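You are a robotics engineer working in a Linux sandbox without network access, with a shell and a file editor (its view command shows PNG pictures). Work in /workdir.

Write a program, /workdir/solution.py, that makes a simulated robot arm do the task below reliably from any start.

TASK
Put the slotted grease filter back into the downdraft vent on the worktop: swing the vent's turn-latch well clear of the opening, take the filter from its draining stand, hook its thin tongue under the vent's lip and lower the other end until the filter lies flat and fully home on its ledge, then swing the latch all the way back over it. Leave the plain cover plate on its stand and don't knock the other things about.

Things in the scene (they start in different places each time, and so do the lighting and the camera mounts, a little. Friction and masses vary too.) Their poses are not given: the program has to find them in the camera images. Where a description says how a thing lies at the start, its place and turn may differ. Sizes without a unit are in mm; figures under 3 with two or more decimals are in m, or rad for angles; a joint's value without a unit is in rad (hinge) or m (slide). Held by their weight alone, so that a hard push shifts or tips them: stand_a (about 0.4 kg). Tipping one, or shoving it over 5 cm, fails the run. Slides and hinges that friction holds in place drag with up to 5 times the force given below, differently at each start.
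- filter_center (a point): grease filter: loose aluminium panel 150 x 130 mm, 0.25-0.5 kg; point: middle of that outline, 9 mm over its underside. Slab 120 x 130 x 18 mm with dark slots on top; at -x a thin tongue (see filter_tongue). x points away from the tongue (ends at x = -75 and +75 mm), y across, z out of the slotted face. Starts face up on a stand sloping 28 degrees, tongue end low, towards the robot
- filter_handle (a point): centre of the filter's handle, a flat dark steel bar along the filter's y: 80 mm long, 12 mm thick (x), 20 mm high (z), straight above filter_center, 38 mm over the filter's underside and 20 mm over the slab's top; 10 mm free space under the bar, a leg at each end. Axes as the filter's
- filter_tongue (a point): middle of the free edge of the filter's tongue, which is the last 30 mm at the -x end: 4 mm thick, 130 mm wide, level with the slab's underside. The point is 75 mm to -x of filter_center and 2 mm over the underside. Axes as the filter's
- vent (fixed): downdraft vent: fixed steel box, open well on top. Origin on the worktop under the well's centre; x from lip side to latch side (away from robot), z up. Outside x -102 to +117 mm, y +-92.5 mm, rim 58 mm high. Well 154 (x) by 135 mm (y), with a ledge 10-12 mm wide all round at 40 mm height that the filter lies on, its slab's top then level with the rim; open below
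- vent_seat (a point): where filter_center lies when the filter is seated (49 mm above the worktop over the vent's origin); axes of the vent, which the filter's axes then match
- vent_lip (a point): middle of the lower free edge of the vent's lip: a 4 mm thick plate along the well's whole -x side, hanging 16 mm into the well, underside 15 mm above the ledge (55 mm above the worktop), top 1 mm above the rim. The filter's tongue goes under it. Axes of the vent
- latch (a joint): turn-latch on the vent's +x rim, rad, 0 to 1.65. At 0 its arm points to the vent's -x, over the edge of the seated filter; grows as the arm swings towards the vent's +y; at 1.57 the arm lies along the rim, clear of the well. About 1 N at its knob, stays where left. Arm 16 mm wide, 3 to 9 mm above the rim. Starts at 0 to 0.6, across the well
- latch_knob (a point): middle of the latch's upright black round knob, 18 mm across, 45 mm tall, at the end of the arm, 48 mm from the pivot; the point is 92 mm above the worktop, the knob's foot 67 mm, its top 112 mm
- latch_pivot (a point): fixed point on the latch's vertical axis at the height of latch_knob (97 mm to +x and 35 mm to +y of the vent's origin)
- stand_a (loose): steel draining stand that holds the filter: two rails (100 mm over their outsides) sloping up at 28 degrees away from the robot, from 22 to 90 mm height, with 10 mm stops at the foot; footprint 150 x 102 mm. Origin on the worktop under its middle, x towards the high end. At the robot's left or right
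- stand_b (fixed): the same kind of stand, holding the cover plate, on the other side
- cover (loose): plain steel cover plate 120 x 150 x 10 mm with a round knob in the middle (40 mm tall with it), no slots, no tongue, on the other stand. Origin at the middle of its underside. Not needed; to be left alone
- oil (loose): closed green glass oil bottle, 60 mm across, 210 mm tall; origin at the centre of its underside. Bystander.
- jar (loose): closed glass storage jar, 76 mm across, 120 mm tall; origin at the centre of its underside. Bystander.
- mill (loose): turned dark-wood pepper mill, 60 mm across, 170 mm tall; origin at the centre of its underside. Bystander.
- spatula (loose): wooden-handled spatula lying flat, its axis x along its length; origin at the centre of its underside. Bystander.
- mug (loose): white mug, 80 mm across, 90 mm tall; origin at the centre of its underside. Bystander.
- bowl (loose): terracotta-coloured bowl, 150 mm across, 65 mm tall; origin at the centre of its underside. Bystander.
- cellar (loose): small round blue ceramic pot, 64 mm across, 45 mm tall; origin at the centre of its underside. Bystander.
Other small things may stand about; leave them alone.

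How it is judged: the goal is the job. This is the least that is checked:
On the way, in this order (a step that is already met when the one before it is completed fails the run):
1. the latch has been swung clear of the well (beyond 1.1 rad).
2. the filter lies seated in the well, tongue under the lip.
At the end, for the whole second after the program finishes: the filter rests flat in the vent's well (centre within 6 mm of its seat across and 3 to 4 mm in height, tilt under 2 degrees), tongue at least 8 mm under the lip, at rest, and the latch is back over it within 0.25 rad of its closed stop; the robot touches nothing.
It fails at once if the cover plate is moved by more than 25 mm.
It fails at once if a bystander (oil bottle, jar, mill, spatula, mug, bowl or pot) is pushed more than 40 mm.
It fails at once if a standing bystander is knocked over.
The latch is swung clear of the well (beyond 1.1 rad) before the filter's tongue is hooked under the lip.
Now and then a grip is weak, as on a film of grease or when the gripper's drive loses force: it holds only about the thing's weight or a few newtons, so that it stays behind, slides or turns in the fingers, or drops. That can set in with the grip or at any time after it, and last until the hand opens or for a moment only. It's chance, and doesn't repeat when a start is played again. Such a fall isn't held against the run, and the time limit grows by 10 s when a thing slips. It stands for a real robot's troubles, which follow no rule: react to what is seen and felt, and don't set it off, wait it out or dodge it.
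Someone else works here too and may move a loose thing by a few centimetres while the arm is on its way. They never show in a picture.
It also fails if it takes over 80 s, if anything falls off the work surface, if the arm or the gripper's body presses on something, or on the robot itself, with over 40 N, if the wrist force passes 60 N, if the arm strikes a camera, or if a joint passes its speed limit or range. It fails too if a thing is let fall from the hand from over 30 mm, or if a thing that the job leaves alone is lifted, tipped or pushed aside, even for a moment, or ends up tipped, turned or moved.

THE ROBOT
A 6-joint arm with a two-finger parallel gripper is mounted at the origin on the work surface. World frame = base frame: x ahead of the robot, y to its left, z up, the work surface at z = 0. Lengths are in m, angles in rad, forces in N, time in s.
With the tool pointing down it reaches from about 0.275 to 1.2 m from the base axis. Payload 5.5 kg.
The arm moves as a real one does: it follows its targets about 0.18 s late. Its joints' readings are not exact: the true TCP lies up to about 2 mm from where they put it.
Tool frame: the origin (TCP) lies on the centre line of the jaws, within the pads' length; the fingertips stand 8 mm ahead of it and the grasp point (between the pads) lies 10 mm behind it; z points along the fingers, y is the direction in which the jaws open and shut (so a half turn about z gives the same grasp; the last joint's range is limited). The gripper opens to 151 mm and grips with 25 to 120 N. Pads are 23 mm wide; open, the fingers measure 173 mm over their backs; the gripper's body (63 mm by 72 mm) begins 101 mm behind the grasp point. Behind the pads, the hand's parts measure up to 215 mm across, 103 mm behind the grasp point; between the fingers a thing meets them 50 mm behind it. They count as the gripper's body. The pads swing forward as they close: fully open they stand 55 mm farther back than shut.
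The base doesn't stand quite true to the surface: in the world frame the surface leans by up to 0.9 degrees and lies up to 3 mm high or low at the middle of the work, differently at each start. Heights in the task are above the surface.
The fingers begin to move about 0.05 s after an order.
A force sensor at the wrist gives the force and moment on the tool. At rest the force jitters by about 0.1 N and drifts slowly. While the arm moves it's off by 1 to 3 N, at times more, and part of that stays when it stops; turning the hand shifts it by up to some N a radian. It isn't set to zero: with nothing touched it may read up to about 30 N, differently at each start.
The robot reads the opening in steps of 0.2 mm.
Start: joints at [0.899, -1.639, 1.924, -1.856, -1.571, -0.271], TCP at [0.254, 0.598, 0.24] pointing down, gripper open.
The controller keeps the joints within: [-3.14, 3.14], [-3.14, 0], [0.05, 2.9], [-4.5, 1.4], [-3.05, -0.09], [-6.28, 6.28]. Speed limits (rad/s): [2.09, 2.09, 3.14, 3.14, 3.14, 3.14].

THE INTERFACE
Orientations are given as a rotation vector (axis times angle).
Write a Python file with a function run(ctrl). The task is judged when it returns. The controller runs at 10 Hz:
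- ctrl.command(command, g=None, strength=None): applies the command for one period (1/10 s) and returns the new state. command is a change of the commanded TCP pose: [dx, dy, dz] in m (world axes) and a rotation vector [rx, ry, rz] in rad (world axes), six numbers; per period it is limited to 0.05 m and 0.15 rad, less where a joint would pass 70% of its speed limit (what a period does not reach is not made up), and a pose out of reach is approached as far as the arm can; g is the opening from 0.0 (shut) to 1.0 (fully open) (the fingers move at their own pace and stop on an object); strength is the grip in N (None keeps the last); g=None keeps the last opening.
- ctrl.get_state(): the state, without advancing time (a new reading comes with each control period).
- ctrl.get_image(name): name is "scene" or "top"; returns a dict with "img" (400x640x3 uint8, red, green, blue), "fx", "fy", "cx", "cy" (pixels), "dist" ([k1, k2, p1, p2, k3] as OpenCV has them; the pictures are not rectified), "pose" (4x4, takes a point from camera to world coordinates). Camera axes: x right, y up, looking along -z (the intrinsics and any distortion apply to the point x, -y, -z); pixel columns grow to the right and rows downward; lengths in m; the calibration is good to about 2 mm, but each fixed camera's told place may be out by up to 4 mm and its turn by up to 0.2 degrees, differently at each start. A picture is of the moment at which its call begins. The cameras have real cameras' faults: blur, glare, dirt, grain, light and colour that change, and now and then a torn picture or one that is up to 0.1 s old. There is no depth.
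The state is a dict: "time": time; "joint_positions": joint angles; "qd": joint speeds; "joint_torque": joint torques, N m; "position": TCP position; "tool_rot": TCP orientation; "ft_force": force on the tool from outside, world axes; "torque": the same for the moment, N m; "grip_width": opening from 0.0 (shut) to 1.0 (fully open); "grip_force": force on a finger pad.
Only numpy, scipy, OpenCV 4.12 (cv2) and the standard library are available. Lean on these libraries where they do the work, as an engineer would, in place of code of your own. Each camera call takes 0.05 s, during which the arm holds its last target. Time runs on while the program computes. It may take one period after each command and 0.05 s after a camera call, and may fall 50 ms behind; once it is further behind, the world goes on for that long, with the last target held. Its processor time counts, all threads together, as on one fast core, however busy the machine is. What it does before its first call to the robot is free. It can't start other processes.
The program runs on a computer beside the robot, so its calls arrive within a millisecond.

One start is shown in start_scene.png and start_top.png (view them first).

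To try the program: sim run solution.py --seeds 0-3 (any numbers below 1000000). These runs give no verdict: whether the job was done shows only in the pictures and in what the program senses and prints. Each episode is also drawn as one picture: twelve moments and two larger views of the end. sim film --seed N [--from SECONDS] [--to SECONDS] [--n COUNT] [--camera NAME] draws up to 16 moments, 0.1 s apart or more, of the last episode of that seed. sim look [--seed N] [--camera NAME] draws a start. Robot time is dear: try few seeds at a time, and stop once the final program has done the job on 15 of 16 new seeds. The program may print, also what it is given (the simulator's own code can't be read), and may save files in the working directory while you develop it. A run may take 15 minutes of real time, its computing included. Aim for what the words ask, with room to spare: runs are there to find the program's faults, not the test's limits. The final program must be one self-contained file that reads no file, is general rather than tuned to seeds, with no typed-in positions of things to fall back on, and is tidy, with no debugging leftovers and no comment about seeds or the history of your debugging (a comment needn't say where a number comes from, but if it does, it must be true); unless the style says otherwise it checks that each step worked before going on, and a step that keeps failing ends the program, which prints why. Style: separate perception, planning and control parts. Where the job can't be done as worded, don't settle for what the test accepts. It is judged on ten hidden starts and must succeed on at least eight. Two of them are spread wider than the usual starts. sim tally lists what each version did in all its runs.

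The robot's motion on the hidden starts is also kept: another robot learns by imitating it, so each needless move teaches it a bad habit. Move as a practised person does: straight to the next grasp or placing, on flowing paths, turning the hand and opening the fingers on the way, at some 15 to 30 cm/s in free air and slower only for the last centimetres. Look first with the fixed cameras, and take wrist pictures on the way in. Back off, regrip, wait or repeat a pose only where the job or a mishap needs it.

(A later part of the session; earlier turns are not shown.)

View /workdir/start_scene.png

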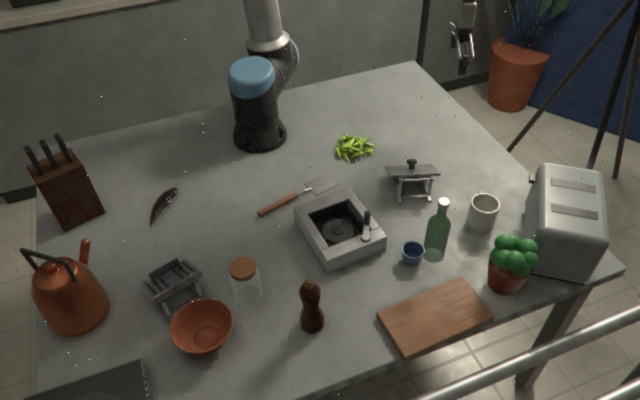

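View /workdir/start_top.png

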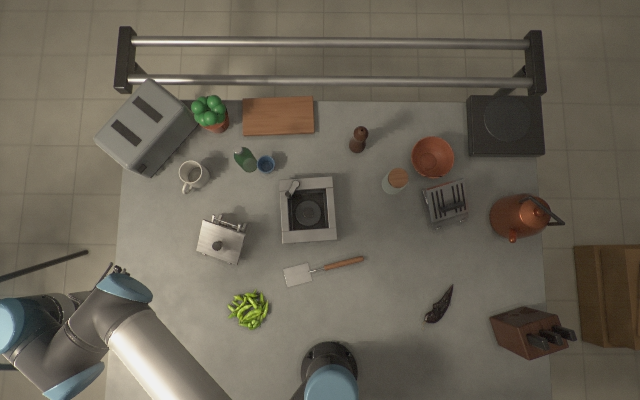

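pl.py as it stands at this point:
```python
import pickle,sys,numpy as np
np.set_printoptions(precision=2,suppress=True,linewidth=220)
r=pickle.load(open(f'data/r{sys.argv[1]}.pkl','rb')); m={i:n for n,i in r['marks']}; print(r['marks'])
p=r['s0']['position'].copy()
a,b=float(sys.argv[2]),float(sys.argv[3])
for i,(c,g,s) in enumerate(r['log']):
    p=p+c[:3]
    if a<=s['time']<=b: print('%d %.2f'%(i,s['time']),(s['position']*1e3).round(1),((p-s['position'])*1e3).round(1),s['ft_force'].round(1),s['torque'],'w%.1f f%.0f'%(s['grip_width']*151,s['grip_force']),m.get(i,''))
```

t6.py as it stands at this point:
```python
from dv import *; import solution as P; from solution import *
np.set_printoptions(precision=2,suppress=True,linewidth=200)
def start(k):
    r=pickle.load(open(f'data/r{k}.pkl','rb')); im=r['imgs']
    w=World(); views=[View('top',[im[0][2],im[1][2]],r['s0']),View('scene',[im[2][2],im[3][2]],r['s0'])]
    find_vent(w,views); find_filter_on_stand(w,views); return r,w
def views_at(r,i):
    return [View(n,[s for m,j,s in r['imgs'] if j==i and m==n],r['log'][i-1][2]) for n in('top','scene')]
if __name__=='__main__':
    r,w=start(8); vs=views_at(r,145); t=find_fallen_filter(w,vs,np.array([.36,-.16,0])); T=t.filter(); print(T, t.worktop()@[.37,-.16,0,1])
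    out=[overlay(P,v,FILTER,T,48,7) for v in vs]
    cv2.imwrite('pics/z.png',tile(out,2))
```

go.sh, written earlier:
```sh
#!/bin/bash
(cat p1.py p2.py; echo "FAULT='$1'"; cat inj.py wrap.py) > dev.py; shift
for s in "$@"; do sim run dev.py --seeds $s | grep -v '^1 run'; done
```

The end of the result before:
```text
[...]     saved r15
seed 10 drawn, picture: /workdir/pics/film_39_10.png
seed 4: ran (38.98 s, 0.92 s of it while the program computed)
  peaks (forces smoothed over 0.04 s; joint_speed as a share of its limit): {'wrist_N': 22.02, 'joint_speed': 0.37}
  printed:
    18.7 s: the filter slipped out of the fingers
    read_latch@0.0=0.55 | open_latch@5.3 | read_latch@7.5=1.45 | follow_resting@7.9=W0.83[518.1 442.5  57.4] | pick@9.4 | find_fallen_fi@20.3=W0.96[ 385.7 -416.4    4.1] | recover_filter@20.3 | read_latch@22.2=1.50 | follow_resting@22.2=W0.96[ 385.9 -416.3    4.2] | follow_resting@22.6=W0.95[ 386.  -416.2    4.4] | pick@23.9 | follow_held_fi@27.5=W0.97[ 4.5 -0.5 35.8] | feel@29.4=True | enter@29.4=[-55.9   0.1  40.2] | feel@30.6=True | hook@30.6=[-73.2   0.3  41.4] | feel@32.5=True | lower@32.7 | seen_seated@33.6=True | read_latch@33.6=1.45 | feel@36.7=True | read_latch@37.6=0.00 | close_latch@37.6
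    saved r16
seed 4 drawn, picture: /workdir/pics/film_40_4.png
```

```bash
cd /workdir; python3 pl.py 15 11.2 13.0; grep -n "def enter" -A26 p2.py; cat p1.py p2.py > solution.py; python3 - <<'E'
from t6 import *
r,w=start(15); L=r['log']; v=w.vent(); print(v)
E
```

```text
[('read_latch', 0), ('open_latch', 0), ('pick', 47), ('read_latch', 62), ('follow_resting_filter', 62), ('follow_resting_filter', 65), ('follow_held_filter', 108), ('enter', 108), ('feel', 110), ('withdraw', 117), ('follow_held_filter', 128), ('enter', 128), ('feel', 131), ('hook', 146), ('feel', 149), ('lower', 159), ('feel', 159), ('seen_seated', 190), ('read_latch', 190), ('close_latch', 190), ('feel', 209), ('read_latch', 230)]
106 11.28 [527.  -89.3 130.2] [ 0.4 -0.3 -5.5] [ 4.7 24.9 10.8] [0.06 0.91 0.49] w5.7 f92 
107 11.38 [526.9 -89.3 126.4] [ 0.5 -0.3 -1.6] [ 4.9 25.  10.9] [0.03 0.89 0.5 ] w5.7 f92 
108 11.83 [527.1 -89.3 124.3] [ 0.4  1.  -0.2] [ 5.  25.4 11.9] [0.04 0.84 0.5 ] w5.7 f92 enter
109 11.93 [527.1 -88.5 123.8] [ 0.5  2.8 -1.1] [ 5.1 25.4 11.5] [0.01 0.84 0.52] w5.7 f92 
110 12.03 [527.  -86.7 122.5] [ 0.6  3.7 -1.8] [ 5.5 25.6 11.4] [-0.18  0.88  0.52] w5.7 f92 feel
111 12.13 [526.9 -84.5 120.8] [ 0.6  4.1 -2.6] [ 5.2 25.2 11.2] [-0.39  0.94  0.52] w5.7 f92 
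112 12.23 [526.8 -82.1 118.7] [ 0.3  3.2 -2.9] [ 5.1 23.8 11.7] [-0.63  1.01  0.52] w5.7 f92 
113 12.33 [526.7 -80.3 116.7] [-0.2  1.5 -3.1] [ 4.9 24.1 11.6] [-0.81  1.04  0.52] w5.7 f92 
114 12.43 [526.5 -79.4 114.7] [-0.5  0.8 -3.3] [ 4.8 24.4 12.1] [-0.86  1.05  0.53] w5.7 f92 
115 12.53 [526.1 -78.9 112.7] [-0.7  0.4 -3.6] [ 5.1 24.4 14. ] [-0.9  0.8  0.5] w6.0 f93 
116 12.63 [526.1 -78.9 111.3] [ 0.1 -0.   1.4] [ 5.8 23.9 18.2] [-0.97  0.34  0.42] w6.0 f95 
117 12.73 [526.  -78.8 111.7] [ 0.2 -0.2  1.1] [ 4.9 25.7 15.9] [-0.33  0.96  0.59] w6.0 f94 withdraw
118 12.83 [526.1 -78.8 112.2] [ 0.6 -0.3  0.7] [ 4.5 25.4 14.3] [-0.54  1.08  0.58] w6.0 f93 
119 12.93 [526.3 -78.9 112.6] [ 0.8 -0.2  0.5] [ 4.7 25.2 13.5] [-0.69  1.11  0.57] w6.0 f93 
511:    def enter(self):
512-        """Lower the tip into the well until it touches the ledge. Returns its place.
513-
514-        If a corner lands on the rim instead, the moment at the wrist tells which, and the tip steps aside.
515-        """
516-        arm, world = self.arm, self.world
517-        vent, y = world.vent(), 0.0
518-        arm.tare()
519-        for _ in range(4):
520-            arm.go([tip_pose(world, (ENTRY_X, y, RIM + 8), HOOK_TILT)], 0.07)
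521-            down = arm.legs([tip_pose(world, (ENTRY_X - 9, y, LEDGE - 10), HOOK_TILT)], 1.2 * FEELING)
522-            if not arm.feel(down, -UP, 3.0, yielding=vent[:3, 1]):
523-                raise Mishap("the tongue found no ledge")
524-            tip, _ = tip_place(world, arm.hand)
525-            if tip[2] < LEDGE + 8:
526-                return tip + UP * arm.force[2] / GIVE
527-            arm.step()
528-            arm.tare(ago=3)
529-            side = arm.moment_about(apply(vent, MM * tip)) @ vent[:3, 0] / max(arm.force[2], 1.0)
530-            if abs(side) < 0.02 or tip[2] < RIM - 7:
531-                break
532-            y -= np.copysign(3.5, side)
533-        raise Mishap("the filter caught on the rim")
534-
535-    def hook(self, tip):
536-        """Slide the tongue under the lip until it meets the wall. Returns the tip's place to pivot on."""
537-        arm, world = self.arm, self.world
[[ 0.98  0.19  0.01  0.51]
 [-0.19  0.98 -0.01 -0.08]
 [-0.01  0.01  1.   -0.  ]
 [ 0.    0.    0.    1.  ]]
```

```bash
cd /workdir; python3 - <<'E'
s=open('p2.py').read()
def rep(a,b):
    global s
    assert s.count(a)==1,(s.count(a),a); s=s.replace(a,b)
rep("the moment at the wrist tells which, and the tip steps aside.","the tip steps aside, first the way the wrist's moment suggests.")
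rep('''        vent, y = world.vent(), 0.0
        arm.tare()
        for _ in range(4):
''','''        vent, y, untried = world.vent(), 0.0, [3.5, -3.5, 7.0, -7.0]
        arm.tare()
        while True:
''')
a=s.index("            arm.step()\n            arm.tare(ago=3)"); b=s.index("    def hook")
s=s[:a]+'''            if tip[2] < RIM - 7 or len(untried) < 2:
                raise Mishap("the filter caught on the way into the well")
            arm.step()
            arm.tare(ago=3)
            corner = arm.moment_about(apply(vent, MM * tip)) @ vent[:3, 0]
            y = min(untried, key=lambda other: ((other - y) * corner > 0, abs(other)))
            untried.remove(y)

'''+s[b:]
open('p2.py','w').write(s)
E
cat p1.py p2.py > solution.py; sed -n '/^def read_latch/,$p' solution.py; ./go.sh slip 10
```

```text
def read_latch(world, views):
    """The latch angle whose drawing explains the pictures best."""
    world.calibrate(views)
    vent, angles = world.vent(), np.arange(0, 1.66, 0.05)
    fixed = placed(VENT.parts, vent) + (placed(FILTER.parts[1:], world.filter()) if lies_seated(world) else [])
    frames = [latch_frame(vent, angle) for angle in angles]
    cost = np.zeros(len(angles))
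    for view in views:
        corner, size = view.window(np.vstack([apply(T, np.vstack([LATCH_ARM, LATCH_KNOB])) for T in frames]), 3)
        arms = [view.draw(placed([(LATCH_ARM, 1), (LATCH_KNOB, 0)], T), corner, size, 0) for T in frames]
        knobs = [view.draw(placed([(LATCH_KNOB, 1)], T), corner, size, 0) for T in frames]
        used = cv2.dilate(np.sum(arms + knobs, axis=0), np.ones((3, 3))) > 0.3
        used &= view.cut(view.free, corner, size) > 0
        if used.sum() < 100:
            continue
        grey = view.cut(view.grey, corner, size)[used]
        body = view.draw([(p, 1) for p, _ in fixed], corner, size, 0)[used]
        steel = view.draw(fixed, corner, size, 0)[used]
        errors = []
        for arm, knob in zip(arms, knobs):
            rest = 1 - arm[used] - knob[used]
            layers = np.c_[rest * (1 - body), rest * (body - steel), rest * steel + arm[used], knob[used]]
            errors.append(np.mean((layers @ np.linalg.lstsq(layers, grey, rcond=None)[0] - grey) ** 2))
        cost += used.sum() * np.log(errors)
    if not cost.any():
        raise Mishap("the latch is hidden from both cameras")
    return angles[np.argmin(cost)]


def find_vent(world, views):
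    guesses = [pose((0.6, y, 0)) @ yawed(yaw) for y in (-0.2, 0.2) for yaw in np.arange(-49, 50, 7) * DEG]
    likeness, world.vent_origin = search(views[:1], VENT, guesses, 0.28)[0]
    return likeness > 0.45 and world.fit(views, VENT, (5, 3, 1.5))


def find_filter_on_stand(world, views):
    guesses = [world.worktop() @ pose((0.55, y, 0)) @ yawed(yaw) @ ON_STAND
               for y in (-0.35, 0.35) for yaw in np.arange(-54, 55, 6) * DEG]
    rough = search(views[:1], FILTER, guesses, 0.3)[0][1]
    likeness, T = search(views, FILTER, [turned(rough, yaw * DEG * UP) for yaw in (-4, 0, 4)], 0.016)[0]
    world.put_filter(T, 1.5 * MM, 0.3 * DEG)
    return likeness > 0.4 and world.fit(views, FILTER)


def follow_resting_filter(world, views):
    """A new estimate in which the filter may have been pushed some centimetres, or None."""
    world = copy.deepcopy(world)
    world.calibrate(views)
    guesses = [turned(world.filter(), yaw * DEG * UP) for yaw in range(-24, 25, 4)]
    likeness, T = search(views, FILTER, guesses, 0.07)[0]
    world.put_filter(T, 1.5 * MM, 0.3 * DEG)
    return world if likeness > 0.35 and world.fit(views, FILTER) else None


def follow_held_filter(world, views):
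    """A new estimate of how the filter sits between the pads, allowing for a slip, or None."""
    def refit(slip, scale):
        trial = copy.deepcopy(world)
        trial.let_slip(slip, scale)
        return trial if trial.fit(views, FILTER) else None

    steady = refit(np.eye(4), 1)
    if steady and steady.agreement > 0.8:
        return steady
    world.calibrate(views)
    seen = world.filter(views[-1].hand)
    slips = [shift(y=y, z=38) @ pose(rotvec=(roll * DEG, 0, 0)) @ shift(z=z - 38)
             for y in (-8, 0, 8) for z in range(-20, 9, 4) for roll in range(-24, 25, 6)]
    slipped = refit(inv(seen) @ search(views, FILTER, [seen @ slip for slip in slips], 2 * MM)[0][1], 2)
    return max(filter(None, (steady, slipped)), key=lambda trial: trial.agreement, default=None)


def find_fallen_filter(world, views, near):
    """A new estimate with the filter lying face up at any slant near a point, or None.

    The top camera gives its place and turn; the two cameras together give its height and slant.
    """
    world.calibrate(views)
    eye = views[0].pose[:3, 3]

    def best(guesses):
        return search(views, FILTER, guesses, 0.01)[0][1]

    place = world.worktop() @ pose((near[0], near[1], 0))
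    guesses = [place @ yawed(yaw) @ lie for yaw in np.arange(0, 360, 8) * DEG for lie in (shift(z=20), ON_STAND)]
    trials = []
    for _, T in search(views[:1], FILTER, guesses, 0.25)[:3]:
        for fineness in (1, 0.5, 0.25):
            steps = fineness * np.arange(-4, 5)
            sight = (eye - T[:3, 3]) / (eye[2] - T[2, 3])
            T = best([moved(T, sight * 6 * MM * fineness * k) for k in range(-9, 10)])
            for axis, size in zip(np.eye(3)[[1, 0, 2]], (7, 7, 3)):
                T = best([T @ shift(15, 0, 18) @ pose(rotvec=axis * size * DEG * k) @ shift(-15, 0, -18)
                          for k in steps])
        trial = copy.deepcopy(world)
        trial.put_filter(T, 6 * MM, 4 * DEG)
        if trial.fit(views, FILTER) and views[0].sees(trial.filter()):
            if search(views[:1], FILTER, [trial.filter()], 2 * MM)[0][0] > 0.4:
                trials.append(trial)
    return max(trials, key=lambda trial: trial.agreement, default=None)


def lies_seated(world):
    if world.held:
        return False
    offset = twist(inv(world.vent() @ SEAT) @ world.filter())
    return (np.all(np.abs(offset[:3]) < MM * np.array([6, 6, 4.5])) and np.linalg.norm(offset[3:5]) < 2.5 * DEG
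            and abs(offset[5]) < 4 * DEG)


def seen_seated(world, views):
    world = copy.deepcopy(world)
    world.put_filter(world.vent() @ SEAT, 1.5 * MM, 2 * DEG)
    return world.fit(views, FILTER) and lies_seated(world)


def find_tall_things(views):
    """The tops of upright columns that both cameras see as bottle green or as dark wood."""
    axes = np.arange(0.3, 0.95, 0.01), np.arange(-0.55, 0.7, 0.01), (0.05, 0.09, 0.13)
    grid = np.stack(np.meshgrid(*axes), axis=-1)
    tints = []
    for view in views:
        colour = cv2.GaussianBlur(view.colour, (0, 0), 2.0)
        ground = cv2.resize(cv2.medianBlur(colour[::4, ::4].astype(np.uint8), 25), colour.shape[1::-1])
        r, g, b = cv2.split(np.log((colour + 10) / (ground + 10.0)))
        pixels = view.project(grid)
        tints.append([view.sample(np.minimum(tint, -r / 3) * view.free, pixels)
                      for tint in (g - (r + b) / 2, (r - g) / 2)])
    tints = np.array(tints)
    columns = (tints.mean(axis=-1).min(axis=0) > 0.03) & (tints.min(axis=(0, -1)) > 0.005)
    return np.vstack([grid[column, 0] * [1, 1, 0] + height * UP
                      for column, height in zip(columns, (BOTTLE_HEIGHT, MILL_HEIGHT))])


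# ====================================================================== planning

JAWS_ALONG_X = pose(rotvec=np.pi * np.array([1, 1, 0]) / np.sqrt(2))
JAWS_ALONG_Y = pose(rotvec=(np.pi, 0, 0))
CROSSING = 0.145                              # clears the jar, the knob and all lower things
HEADROOM = 0.035
FINGERS_APART = 40 * MM
KNOB_PLAY = 14.5                              # mm from the middle of the jaws until a pad pushes the knob
LATCH_OPEN = 1.55
HOOK_TILT = 15 * DEG
HOVER, ENTRY_X = (-47, 0, 85), -49            # places of the tongue's tip in the vent's frame, mm


def nearer_turn(T, hand):
    """Of the two equal ways to hold the jaws, the one that needs less turning."""
    return T if T[:3, 1] @ hand[:3, 1] >= 0 else T @ yawed(np.pi)


def knob_pose(vent, angle, hand, lead=0.0, height=100):
    """The hand astride the knob, the jaws along its arc and `lead` mm ahead of it."""
    return nearer_turn(latch_frame(vent, angle) @ shift(-48, lead, height) @ JAWS_ALONG_Y, hand)


def grasp_pose(filter_pose, hand):
    """The pads on the handle, a little up the slope so that they do not ram the stand's stops."""
    return nearer_turn(filter_pose @ shift(x=1.5, z=32) @ JAWS_ALONG_X, hand)


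def tip_pose(world, tip, tilt):
    """The hand pose that puts the held filter's tip at a place in the vent, its far end raised."""
    return world.vent() @ shift(*tip) @ raised(tilt) @ inv(world.filter(np.eye(4)) @ TIP)


def tip_place(world, hand=None):
    """The tip's place in the vent's frame, in mm, and the filter's tilt."""
    T = inv(world.vent()) @ world.filter(hand) @ TIP
    return T[:3, 3] / MM, np.arcsin(T[2, 0])


def between(a, b, s):
    turn = Rotation.from_matrix(b[:3, :3] @ a[:3, :3].T).as_rotvec()
    return moved(turned(a, s * turn), s * (b[:3, 3] - a[:3, 3]))


def at_least(T, height):
    return moved(T, max(0.0, height - T[2, 3]) * UP)


def route(start, goal, tall, radius, overhang):
    """Waypoints up, across and down, higher only where the way passes tall things.

    radius and overhang say how far the hand and its load reach around and below the TCP.
    """
    first, last = at_least(start, CROSSING + overhang), at_least(goal, CROSSING + overhang)
    shares = np.linspace(0, 1, 41)
    distance = np.linalg.norm(np.linspace(start[:2, 3], goal[:2, 3], len(shares))[:, None] - tall[:, :2], axis=2)
    passed = distance.min(axis=0) < np.minimum(distance[0], distance[-1]) - 5 * MM
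    close = (distance < radius) & passed
    if not close.any():
        return [first, last, goal]
    height = tall[close.any(axis=0), 2].max() + HEADROOM + overhang
    return [first, *(at_least(between(first, last, s), height) for s in shares[close.any(axis=1)][[0, -1]]), last, goal]


def turn_for_clear_view(state, eye, point):
    """The least turn of the raised arm about its base that lets a camera see around a point."""
    spheres = robot_spheres(state)
    depth = ((eye[2] - spheres[:, 2]) / (eye[2] - point[2]))[:, None]
    sight = eye[:2] + depth * (point[:2] - eye[:2])

    def room(angle):
        centres = apply(yawed(angle), spheres[:, :3])[:, :2]
        return min(0.13, np.min((np.linalg.norm(centres - sight, axis=1) - spheres[:, 3]) / depth[:, 0]))

    heading = np.arctan2(state["position"][1], state["position"][0])
    return max(sorted((a for a in np.arange(-12, 13) / 10 if abs(heading + a) < 1.3), key=abs), key=room)


# ====================================================================== control

FAST, BRISK, NEAR, FEELING = 0.28, 0.2, 0.09, 0.02    # m/s
GIVE = 6.0                                            # N per mm by which arm and grip yield at the tongue


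class Arm:
    """Streams straight legs to the controller; a moving mean rounds their corners and speed steps."""

    PERIOD, TURN_RATE, SMOOTHING = 0.1, 1.2, 4
    JOINT_SPEEDS = 0.62 * np.array([2.09, 2.09, 3.14, 3.14, 3.14, 3.14])
    STROKE = 151 * MM
    TORQUE_LEVER = 0.39     # the moment is read about a point this far behind the TCP
    BUMP = 25.0

    def __init__(self, ctrl):
        self.ctrl = ctrl
        self.history = [ctrl.get_state()]
        self.sent = self.hand
        self.trail = [self.sent] * self.SMOOTHING
        self.opening, self.strength = None, None
        self.holding = False
        self.tare()

    @property
    def state(self):
        return self.history[-1]

    @property
    def hand(self):
        return pose(self.state["position"], self.state["tool_rot"])

    @property
    def aim(self):
        return self.trail[-1]

    @property
    def width(self):
        return self.state["grip_width"] * self.STROKE

    @property
    def force(self):
        return self.state["ft_force"] - self.zero[0]

    def moment_about(self, point):
        lever = apply(self.hand, -self.TORQUE_LEVER * UP) - point
        return self.state["torque"] - self.zero[1] + np.cross(lever, self.force)

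    def tare(self, ago=0):
        """Take as zero the mean of the readings just before `ago` periods back."""
        recent = self.history[:len(self.history) - ago][-3:]
        self.zero = np.mean([(state["ft_force"], state["torque"]) for state in recent], axis=0)

    def step(self, aim=None):
        self.trail = self.trail[1:] + [self.aim if aim is None else aim]
        trail = np.array(self.trail)
        move = trail[:, :3, 3].mean(axis=0) - self.sent[:3, 3]
        turn = Rotation.from_matrix(trail[:, :3, :3] @ self.sent[:3, :3].T).mean().as_rotvec()
        command = self.within_limits(move, turn)
        self.sent = moved(turned(self.sent, command[3:]), command[:3])
        self.history.append(self.ctrl.command(command, g=self.opening, strength=self.strength))
        if self.holding and self.width < 2.5 * MM:
            self.holding = False
            raise Dropped("the filter slipped out of the fingers")

    def within_limits(self, move, turn):
        """Shorten a command that the controller would clip, so that `sent` stays its true target."""
        points, axes = robot_joints(self.state)
        rates = np.c_[np.cross(axes, self.state["position"] - points), axes].T
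        joint_steps = np.linalg.lstsq(rates, np.r_[move, turn], rcond=None)[0]
        excess = max(np.max(np.abs(joint_steps) / (self.JOINT_SPEEDS * self.PERIOD)),
                     np.linalg.norm(move) / 0.048, np.linalg.norm(turn) / 0.145, 1.0)
        return np.r_[move, turn] / excess

    def wait(self, periods):
        for _ in range(periods):
            self.step()

    def halt(self):
        """Drop what is left of the motion and stay where the hand is."""
        self.trail = [self.hand] * self.SMOOTHING

    def legs(self, waypoints, speed):
        """The aims, one per period, that lead through the waypoints."""
        aims, start = [], self.aim
        for goal in waypoints:
            move = twist(inv(start) @ goal)
            duration = max(np.linalg.norm(move[:3]) / speed, np.linalg.norm(move[3:]) / self.TURN_RATE)
            count = int(np.ceil(duration / self.PERIOD - 0.15))
            aims += [between(start, goal, (k + 1) / count) for k in range(count)]
            start = goal if count else start
        return aims + [waypoints[-1]] * (start is not waypoints[-1])

    def follow(self, aims):
        for aim in aims:
            self.step(aim)
            if np.linalg.norm(self.force) > self.BUMP:
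                self.halt()
                raise Mishap("the hand ran into something")

    def go(self, waypoints, speed):
        self.follow(self.legs(waypoints, speed))

    def leave(self, waypoints, speed):
        """Move out of a contact: the force felt at first is no reason to stop."""
        aims = self.legs(waypoints, speed)
        for aim in aims[:4]:
            self.step(aim)
        self.follow(aims[4:])

    def follow_looking(self, aims):
        """Follow the aims and take one picture in each of the last two periods."""
        aims = aims + [aims[-1]] * (2 - len(aims))
        self.follow(aims[:-1])
        top = self.picture("top")
        self.follow(aims[-1:])
        return [top, self.picture("scene")]

    def feel(self, aims, direction, limit, yielding=None):
        """Follow the aims until something resists along a direction. Returns whether it did.

        Along the `yielding` axis the hand gives way to force meanwhile.
        """
        give = np.zeros(3)
        for aim in aims + aims[-1:] * self.SMOOTHING:
            self.step(moved(aim, give))
            if -self.force @ direction > limit or np.linalg.norm(self.force) > self.BUMP:
                self.halt()
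                return True
            if yielding is not None:
                push = self.force @ yielding
                give += yielding * np.clip(0.05 * (push - np.clip(push, -1.5, 1.5)), -0.4, 0.4) * MM
        return False

    def open(self):
        self.opening, self.holding = FINGERS_APART / self.STROKE, False

    def grip(self):
        """Close the fingers on the handle."""
        self.opening, self.strength = 0.0, 90.0
        self.trail = [self.aim @ shift(z=-2.5)] * self.SMOOTHING     # the pads swing forward as they close
        for _ in range(10):
            before = self.width
            self.step()
            if self.width < 14 * MM and (self.state["grip_force"] > 60 or before - self.width < 0.5 * MM):
                break
        if not 3 * MM < self.width < 14 * MM:
            raise Mishap("the fingers missed the handle")
        if self.state["grip_force"] < 20:
            raise Mishap("the grip has no force")
        self.holding = True

    def picture(self, name, shots=1):
        return View(name, [self.ctrl.get_image(name) for _ in range(shots)], self.state)

    def look(self, shots=1):
        return [self.picture(name, shots) for name in ("top", "scene")]


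# ====================================================================== the job

class Job:
    """Each step checks its outcome and raises Mishap if it went wrong."""

    def __init__(self, ctrl):
        self.arm = Arm(ctrl)
        self.world = self.tall = None
        self.latch = None     # its angle
        self.rest = None      # where the filter lay when it was last gripped

    def run(self):
        self.retry(self.survey)
        self.retry(self.fit_filter, self.recover_filter, tries=6)
        self.retry(self.close_latch, self.inspect_latch)

    def report(self, text):
        print(f"{self.arm.state['time']:.1f} s: {text}")

    def retry(self, step, recover=None, tries=4):
        for attempt in range(tries):
            try:
                if attempt and recover:
                    recover()
                return step()
            except Mishap as mishap:
                self.report(mishap)
                reason = str(mishap)
        raise Failure(f"{step.__name__} failed {tries} times, last because {reason}")

    def survey(self):
        self.world, views = World(), self.arm.look(shots=2)
        if not find_vent(self.world, views):
            raise Mishap("the vent was not found")
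        if not find_filter_on_stand(self.world, views):
            raise Mishap("the filter was not found on a stand")
        self.latch = read_latch(self.world, views)
        self.tall = find_tall_things(views)

    def empty_way(self, goal):
        """Aims that take the empty hand to a goal."""
        return self.arm.legs(route(self.arm.aim, goal, self.tall, 0.08, 0.008), FAST)

    # ------------------------------------------------------------------ latch

    def knob(self, height=100):
        return knob_pose(self.world.vent(), self.latch, self.arm.aim, height=height)

    def straddle_knob(self):
        """Bring the parted fingers down on either side of the knob."""
        self.arm.open()
        self.arm.follow(self.empty_way(self.knob(height=145)))
        self.arm.go([self.knob(height=125)], BRISK)
        self.arm.go([self.knob()], NEAR)

    def swing(self, end, step):
        """Aims that push the knob along its arc, the hand turning with the latch."""
        aims = [self.arm.aim]
        for angle in np.linspace(self.latch, end, 2 + int(abs(end - self.latch) / step)):
            aims.append(knob_pose(self.world.vent(), angle, aims[-1], np.copysign(KNOB_PLAY, end - self.latch)))
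        return aims[1:]

    def open_latch(self):
        """The result is checked in the pictures taken on the way to the filter."""
        self.straddle_knob()
        self.arm.follow(self.swing(LATCH_OPEN, 0.11))
        self.arm.wait(3)
        self.latch = LATCH_OPEN
        self.arm.leave([self.knob(height=135)], BRISK)

    def close_latch(self):
        arm = self.arm
        if self.latch > 0.15:
            self.straddle_knob()
            arm.follow(self.swing(0.15, 0.11))
            arm.tare()
            self.latch = 0.15
            arm.feel(self.swing(-0.15, 0.025), -self.world.vent()[:3, 1], 5.0)
            self.latch = 0.0
            arm.leave([self.knob(height=130)], BRISK)
            self.inspect_latch()
        if self.latch > 0.15:
            raise Mishap(f"the latch stands {self.latch:.2f} rad short of closed")

    def inspect_latch(self):
        arm = self.arm
        arm.leave([at_least(arm.aim, 0.18)], BRISK)
        arm.wait(4)
        arm.tare()
        self.latch = read_latch(self.world, arm.look())

    # ------------------------------------------------------------------ filter

    def fit_filter(self):
        if not lies_seated(self.world):
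            if not self.arm.holding:
                if self.latch < 1.3:
                    self.open_latch()
                self.pick()
            self.carry()
            self.insert()
        self.check_seat()

    def pick(self):
        """Come down on the handle, looking twice on the way in case the filter has been moved."""
        arm = self.arm
        arm.open()
        grasp = grasp_pose(self.world.filter(), arm.aim)
        views = arm.follow_looking(self.empty_way(grasp @ shift(z=-75)))
        if np.linalg.norm((self.world.filter() - self.world.vent())[:2, 3]) > 0.16:
            self.latch = read_latch(self.world, views)
            if self.latch < 1.3:
                raise Mishap("the latch is not clear of the well")
        grasp = self.aim_at_handle(views, grasp, 75)
        views = arm.follow_looking(arm.legs([grasp @ shift(z=-38)], 0.14))
        grasp = self.aim_at_handle(views, grasp, 45)
        arm.tare()
        arm.go([grasp], NEAR)
        arm.follow([grasp] * 4)
        self.rest = self.world.filter()
        arm.grip()
        self.world.take_filter(arm.hand, inv(grasp) @ self.world.filter() @ shift(x=1.5))

    def aim_at_handle(self, views, grasp, distance):
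        """The grasp after a new look; if the filter has moved, the hand first comes over its new place."""
        seen = follow_resting_filter(self.world, views)
        if seen is None:
            raise Mishap("the filter is not where it was")
        self.world, new = seen, grasp_pose(seen.filter(), grasp)
        if np.linalg.norm(new[:3, 3] - grasp[:3, 3]) > 5 * MM:
            self.arm.go([new @ shift(z=-distance)], BRISK)
        return new

    def carry(self):
        arm, world = self.arm, self.world
        (x, y, z), _ = tip_place(world, arm.hand)
        if WALL - 8 < x < LIP_EDGE + 5 and abs(y) < 15 and z < RIM - 6:
            self.withdraw()
        else:
            arm.leave([moved(arm.aim, 0.045 * UP)], 0.16)
            arm.go(route(arm.aim, tip_pose(world, HOVER, HOOK_TILT), self.tall, 0.12, 0.062), 0.25)

    def insert(self):
        """Hook and lower the held filter. If it catches, aim again once, then leave it for a new grip."""
        for last in (False, True):
            try:
                self.aim_at_well()
                self.lower(self.hook(self.enter()))
                return
            except Dropped:
                raise
            except Mishap as mishap:
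                if last:
                    self.arm.open()
                    raise
                self.report(mishap)
                self.withdraw()

    def aim_at_well(self):
        self.arm.wait(5)
        for _ in range(3):
            seen = follow_held_filter(self.world, self.arm.look())
            if seen:
                self.world = seen
                return
            self.arm.wait(1)
        self.report("the held filter is hard to see; going in by feel")

    def enter(self):
        """Lower the tip into the well until it touches the ledge. Returns its place.

        If a corner lands on the rim instead, the tip steps aside, first the way the wrist's moment suggests.
        """
        arm, world = self.arm, self.world
        vent, y, untried = world.vent(), 0.0, [3.5, -3.5, 7.0, -7.0]
        arm.tare()
        while True:
            arm.go([tip_pose(world, (ENTRY_X, y, RIM + 8), HOOK_TILT)], 0.07)
            down = arm.legs([tip_pose(world, (ENTRY_X - 9, y, LEDGE - 10), HOOK_TILT)], 1.2 * FEELING)
            if not arm.feel(down, -UP, 3.0, yielding=vent[:3, 1]):
                raise Mishap("the tongue found no ledge")
            tip, _ = tip_place(world, arm.hand)
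            if tip[2] < LEDGE + 8:
                return tip + UP * arm.force[2] / GIVE
            if tip[2] < RIM - 7 or len(untried) < 2:
                raise Mishap("the filter caught on the way into the well")
            arm.step()
            arm.tare(ago=3)
            corner = arm.moment_about(apply(vent, MM * tip)) @ vent[:3, 0]
            y = min(untried, key=lambda other: ((other - y) * corner > 0, abs(other)))
            untried.remove(y)

    def hook(self, tip):
        """Slide the tongue under the lip until it meets the wall. Returns the tip's place to pivot on."""
        arm, world = self.arm, self.world
        vent, (x, y, z) = world.vent(), tip
        z += 1.2
        arm.go([tip_pose(world, (x - 2, y, z), HOOK_TILT), tip_pose(world, (WALL + 13, y, z), HOOK_TILT)], 0.035)
        ahead = arm.legs([tip_pose(world, (WALL - 9, y, z), HOOK_TILT)], FEELING)
        met = arm.feel(ahead, -vent[:3, 0], 4.0, yielding=vent[:3, 1])
        x, y, _ = tip_place(world, arm.hand)[0]
        if not met or x > WALL + 7:
            raise Mishap("the tongue did not slide home under the lip")
        return np.array([x + 2.5, y, z])

    def lower(self, tip):
        """Swing the far end down about the tip, feel that the filter lies on the ledge, and let go."""
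        arm, world = self.arm, self.world
        vent = world.vent()
        tilts = np.r_[np.linspace(HOOK_TILT, 1.2 * DEG, 13)[1:], 0.6 * DEG, 0]
        aims = [tip_pose(world, tip, tilt) for tilt in tilts]
        aims += [tip_pose(world, tip - drop * UP, 0) for drop in np.arange(0.6, 8, 0.6)]
        met = arm.feel(aims, -UP, 5.0, yielding=vent[:3, 1])
        place, tilt = tip_place(world, arm.hand)
        if not met or tilt > 2.5 * DEG:
            raise Mishap("the filter's far end did not go down into the well")
        arm.open()
        arm.wait(2)
        world.put_filter(vent @ SEAT, 1.5 * MM, 0.3 * DEG)

    def withdraw(self):
        """Raise the far end, draw the tongue out from under the lip and come up over the well."""
        arm, world = self.arm, self.world
        (x, y, z), _ = tip_place(world, arm.hand)
        arm.leave([tip_pose(world, (x + 0.5, y, z + 2), HOOK_TILT),
                   tip_pose(world, (max(x, ENTRY_X), y, z + 2), HOOK_TILT)], 0.04)
        arm.wait(1)
        arm.go([tip_pose(world, HOVER, HOOK_TILT)], NEAR)

    def check_seat(self):
        """On the way to the knob, see that the filter lies seated and that the knob is where it was left."""
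        arm = self.arm
        views = arm.follow_looking(self.empty_way(self.knob(height=145)))
        if not seen_seated(self.world, views) or abs(read_latch(self.world, views) - self.latch) > 0.15:
            self.inspect_latch()
            if not seen_seated(self.world, arm.look(shots=2)):
                raise Mishap("the filter is not seen lying in its seat")

    def recover_filter(self):
        """Back off and, if the hand is empty, find the filter again."""
        arm, world = self.arm, self.world
        if arm.holding:
            arm.leave([at_least(arm.aim, 0.31)], BRISK)
            return
        if world.held:
            world.put_filter(world.filter(arm.hand), 0.01, 5 * DEG)
        arm.open()
        arm.wait(2)
        clear = arm.aim @ shift(z=-45) if arm.aim[2, 3] < 0.15 else arm.aim
        arm.leave([clear, at_least(clear, 0.15)], BRISK)
        seen = self.look_where_it_lay() or self.look_around()
        if seen is None:
            raise Mishap("the filter was not found again lying face up")
        self.world = seen

    def look_where_it_lay(self):
        """The quick look for a filter that has stayed behind."""
        if self.rest is None or np.linalg.norm((self.rest - self.arm.hand)[:2, 3]) > 0.1:
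            return None
        world = copy.deepcopy(self.world)
        world.put_filter(self.rest, 1.5 * MM, 0.3 * DEG)
        self.arm.wait(2)
        seen = follow_resting_filter(world, self.arm.look())
        if seen and seen.agreement > 0.8 and np.linalg.norm((seen.filter() - self.rest)[:3, 3]) < 6 * MM:
            return seen
        return None

    def look_around(self):
        """Raise the arm, swing it out of the top camera's way and search around the filter's last place."""
        arm, near = self.arm, self.world.filter()[:3, 3] * [1, 1, 0]
        high = at_least(arm.aim, 0.3)
        arm.go([high], FAST)
        eye = arm.picture("top").pose[:3, 3]
        arm.go([yawed(turn_for_clear_view(arm.state, eye, near)) @ high], FAST)
        arm.wait(4)
        arm.tare()
        return find_fallen_filter(self.world, arm.look(shots=2), near)


def run(ctrl):
    try:
        Job(ctrl).run()
    except Failure as failure:
        print(f"Stopped: {failure}")
seed 10: ran (25.93 s, 0.43 s of it while the program computed)
  peaks (forces smoothed over 0.04 s; joint_speed as a share of its limit): {'wrist_N': 16.94, 'joint_speed': 0.37}
  printed:
    read_latch@0.0=0.50 | open_latch@5.1 | read_latch@6.6=1.45 | follow_resting@6.6=W0.79[576.7 303.5  58.1] | follow_resting@7.0=W0.82[576.7 303.3  58.4] | pick@8.3 | follow_held_fi@11.4=W0.95[ 1.3 -1.5 35.9] | feel@12.5=True | feel@13.3=True | feel@14.3=True | feel@16.0=True | enter@16.0=[-55.3  -6.9  42.1] | feel@17.3=True | hook@17.3=[-74.8  -6.9  43.3] | feel@19.3=True | lower@19.5 | seen_seated@20.5=True | read_latch@20.5=1.50 | feel@23.6=True | read_latch@24.5=0.00 | close_latch@24.5
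    saved r17
seed 10 drawn, picture: /workdir/pics/film_41_10.png
```

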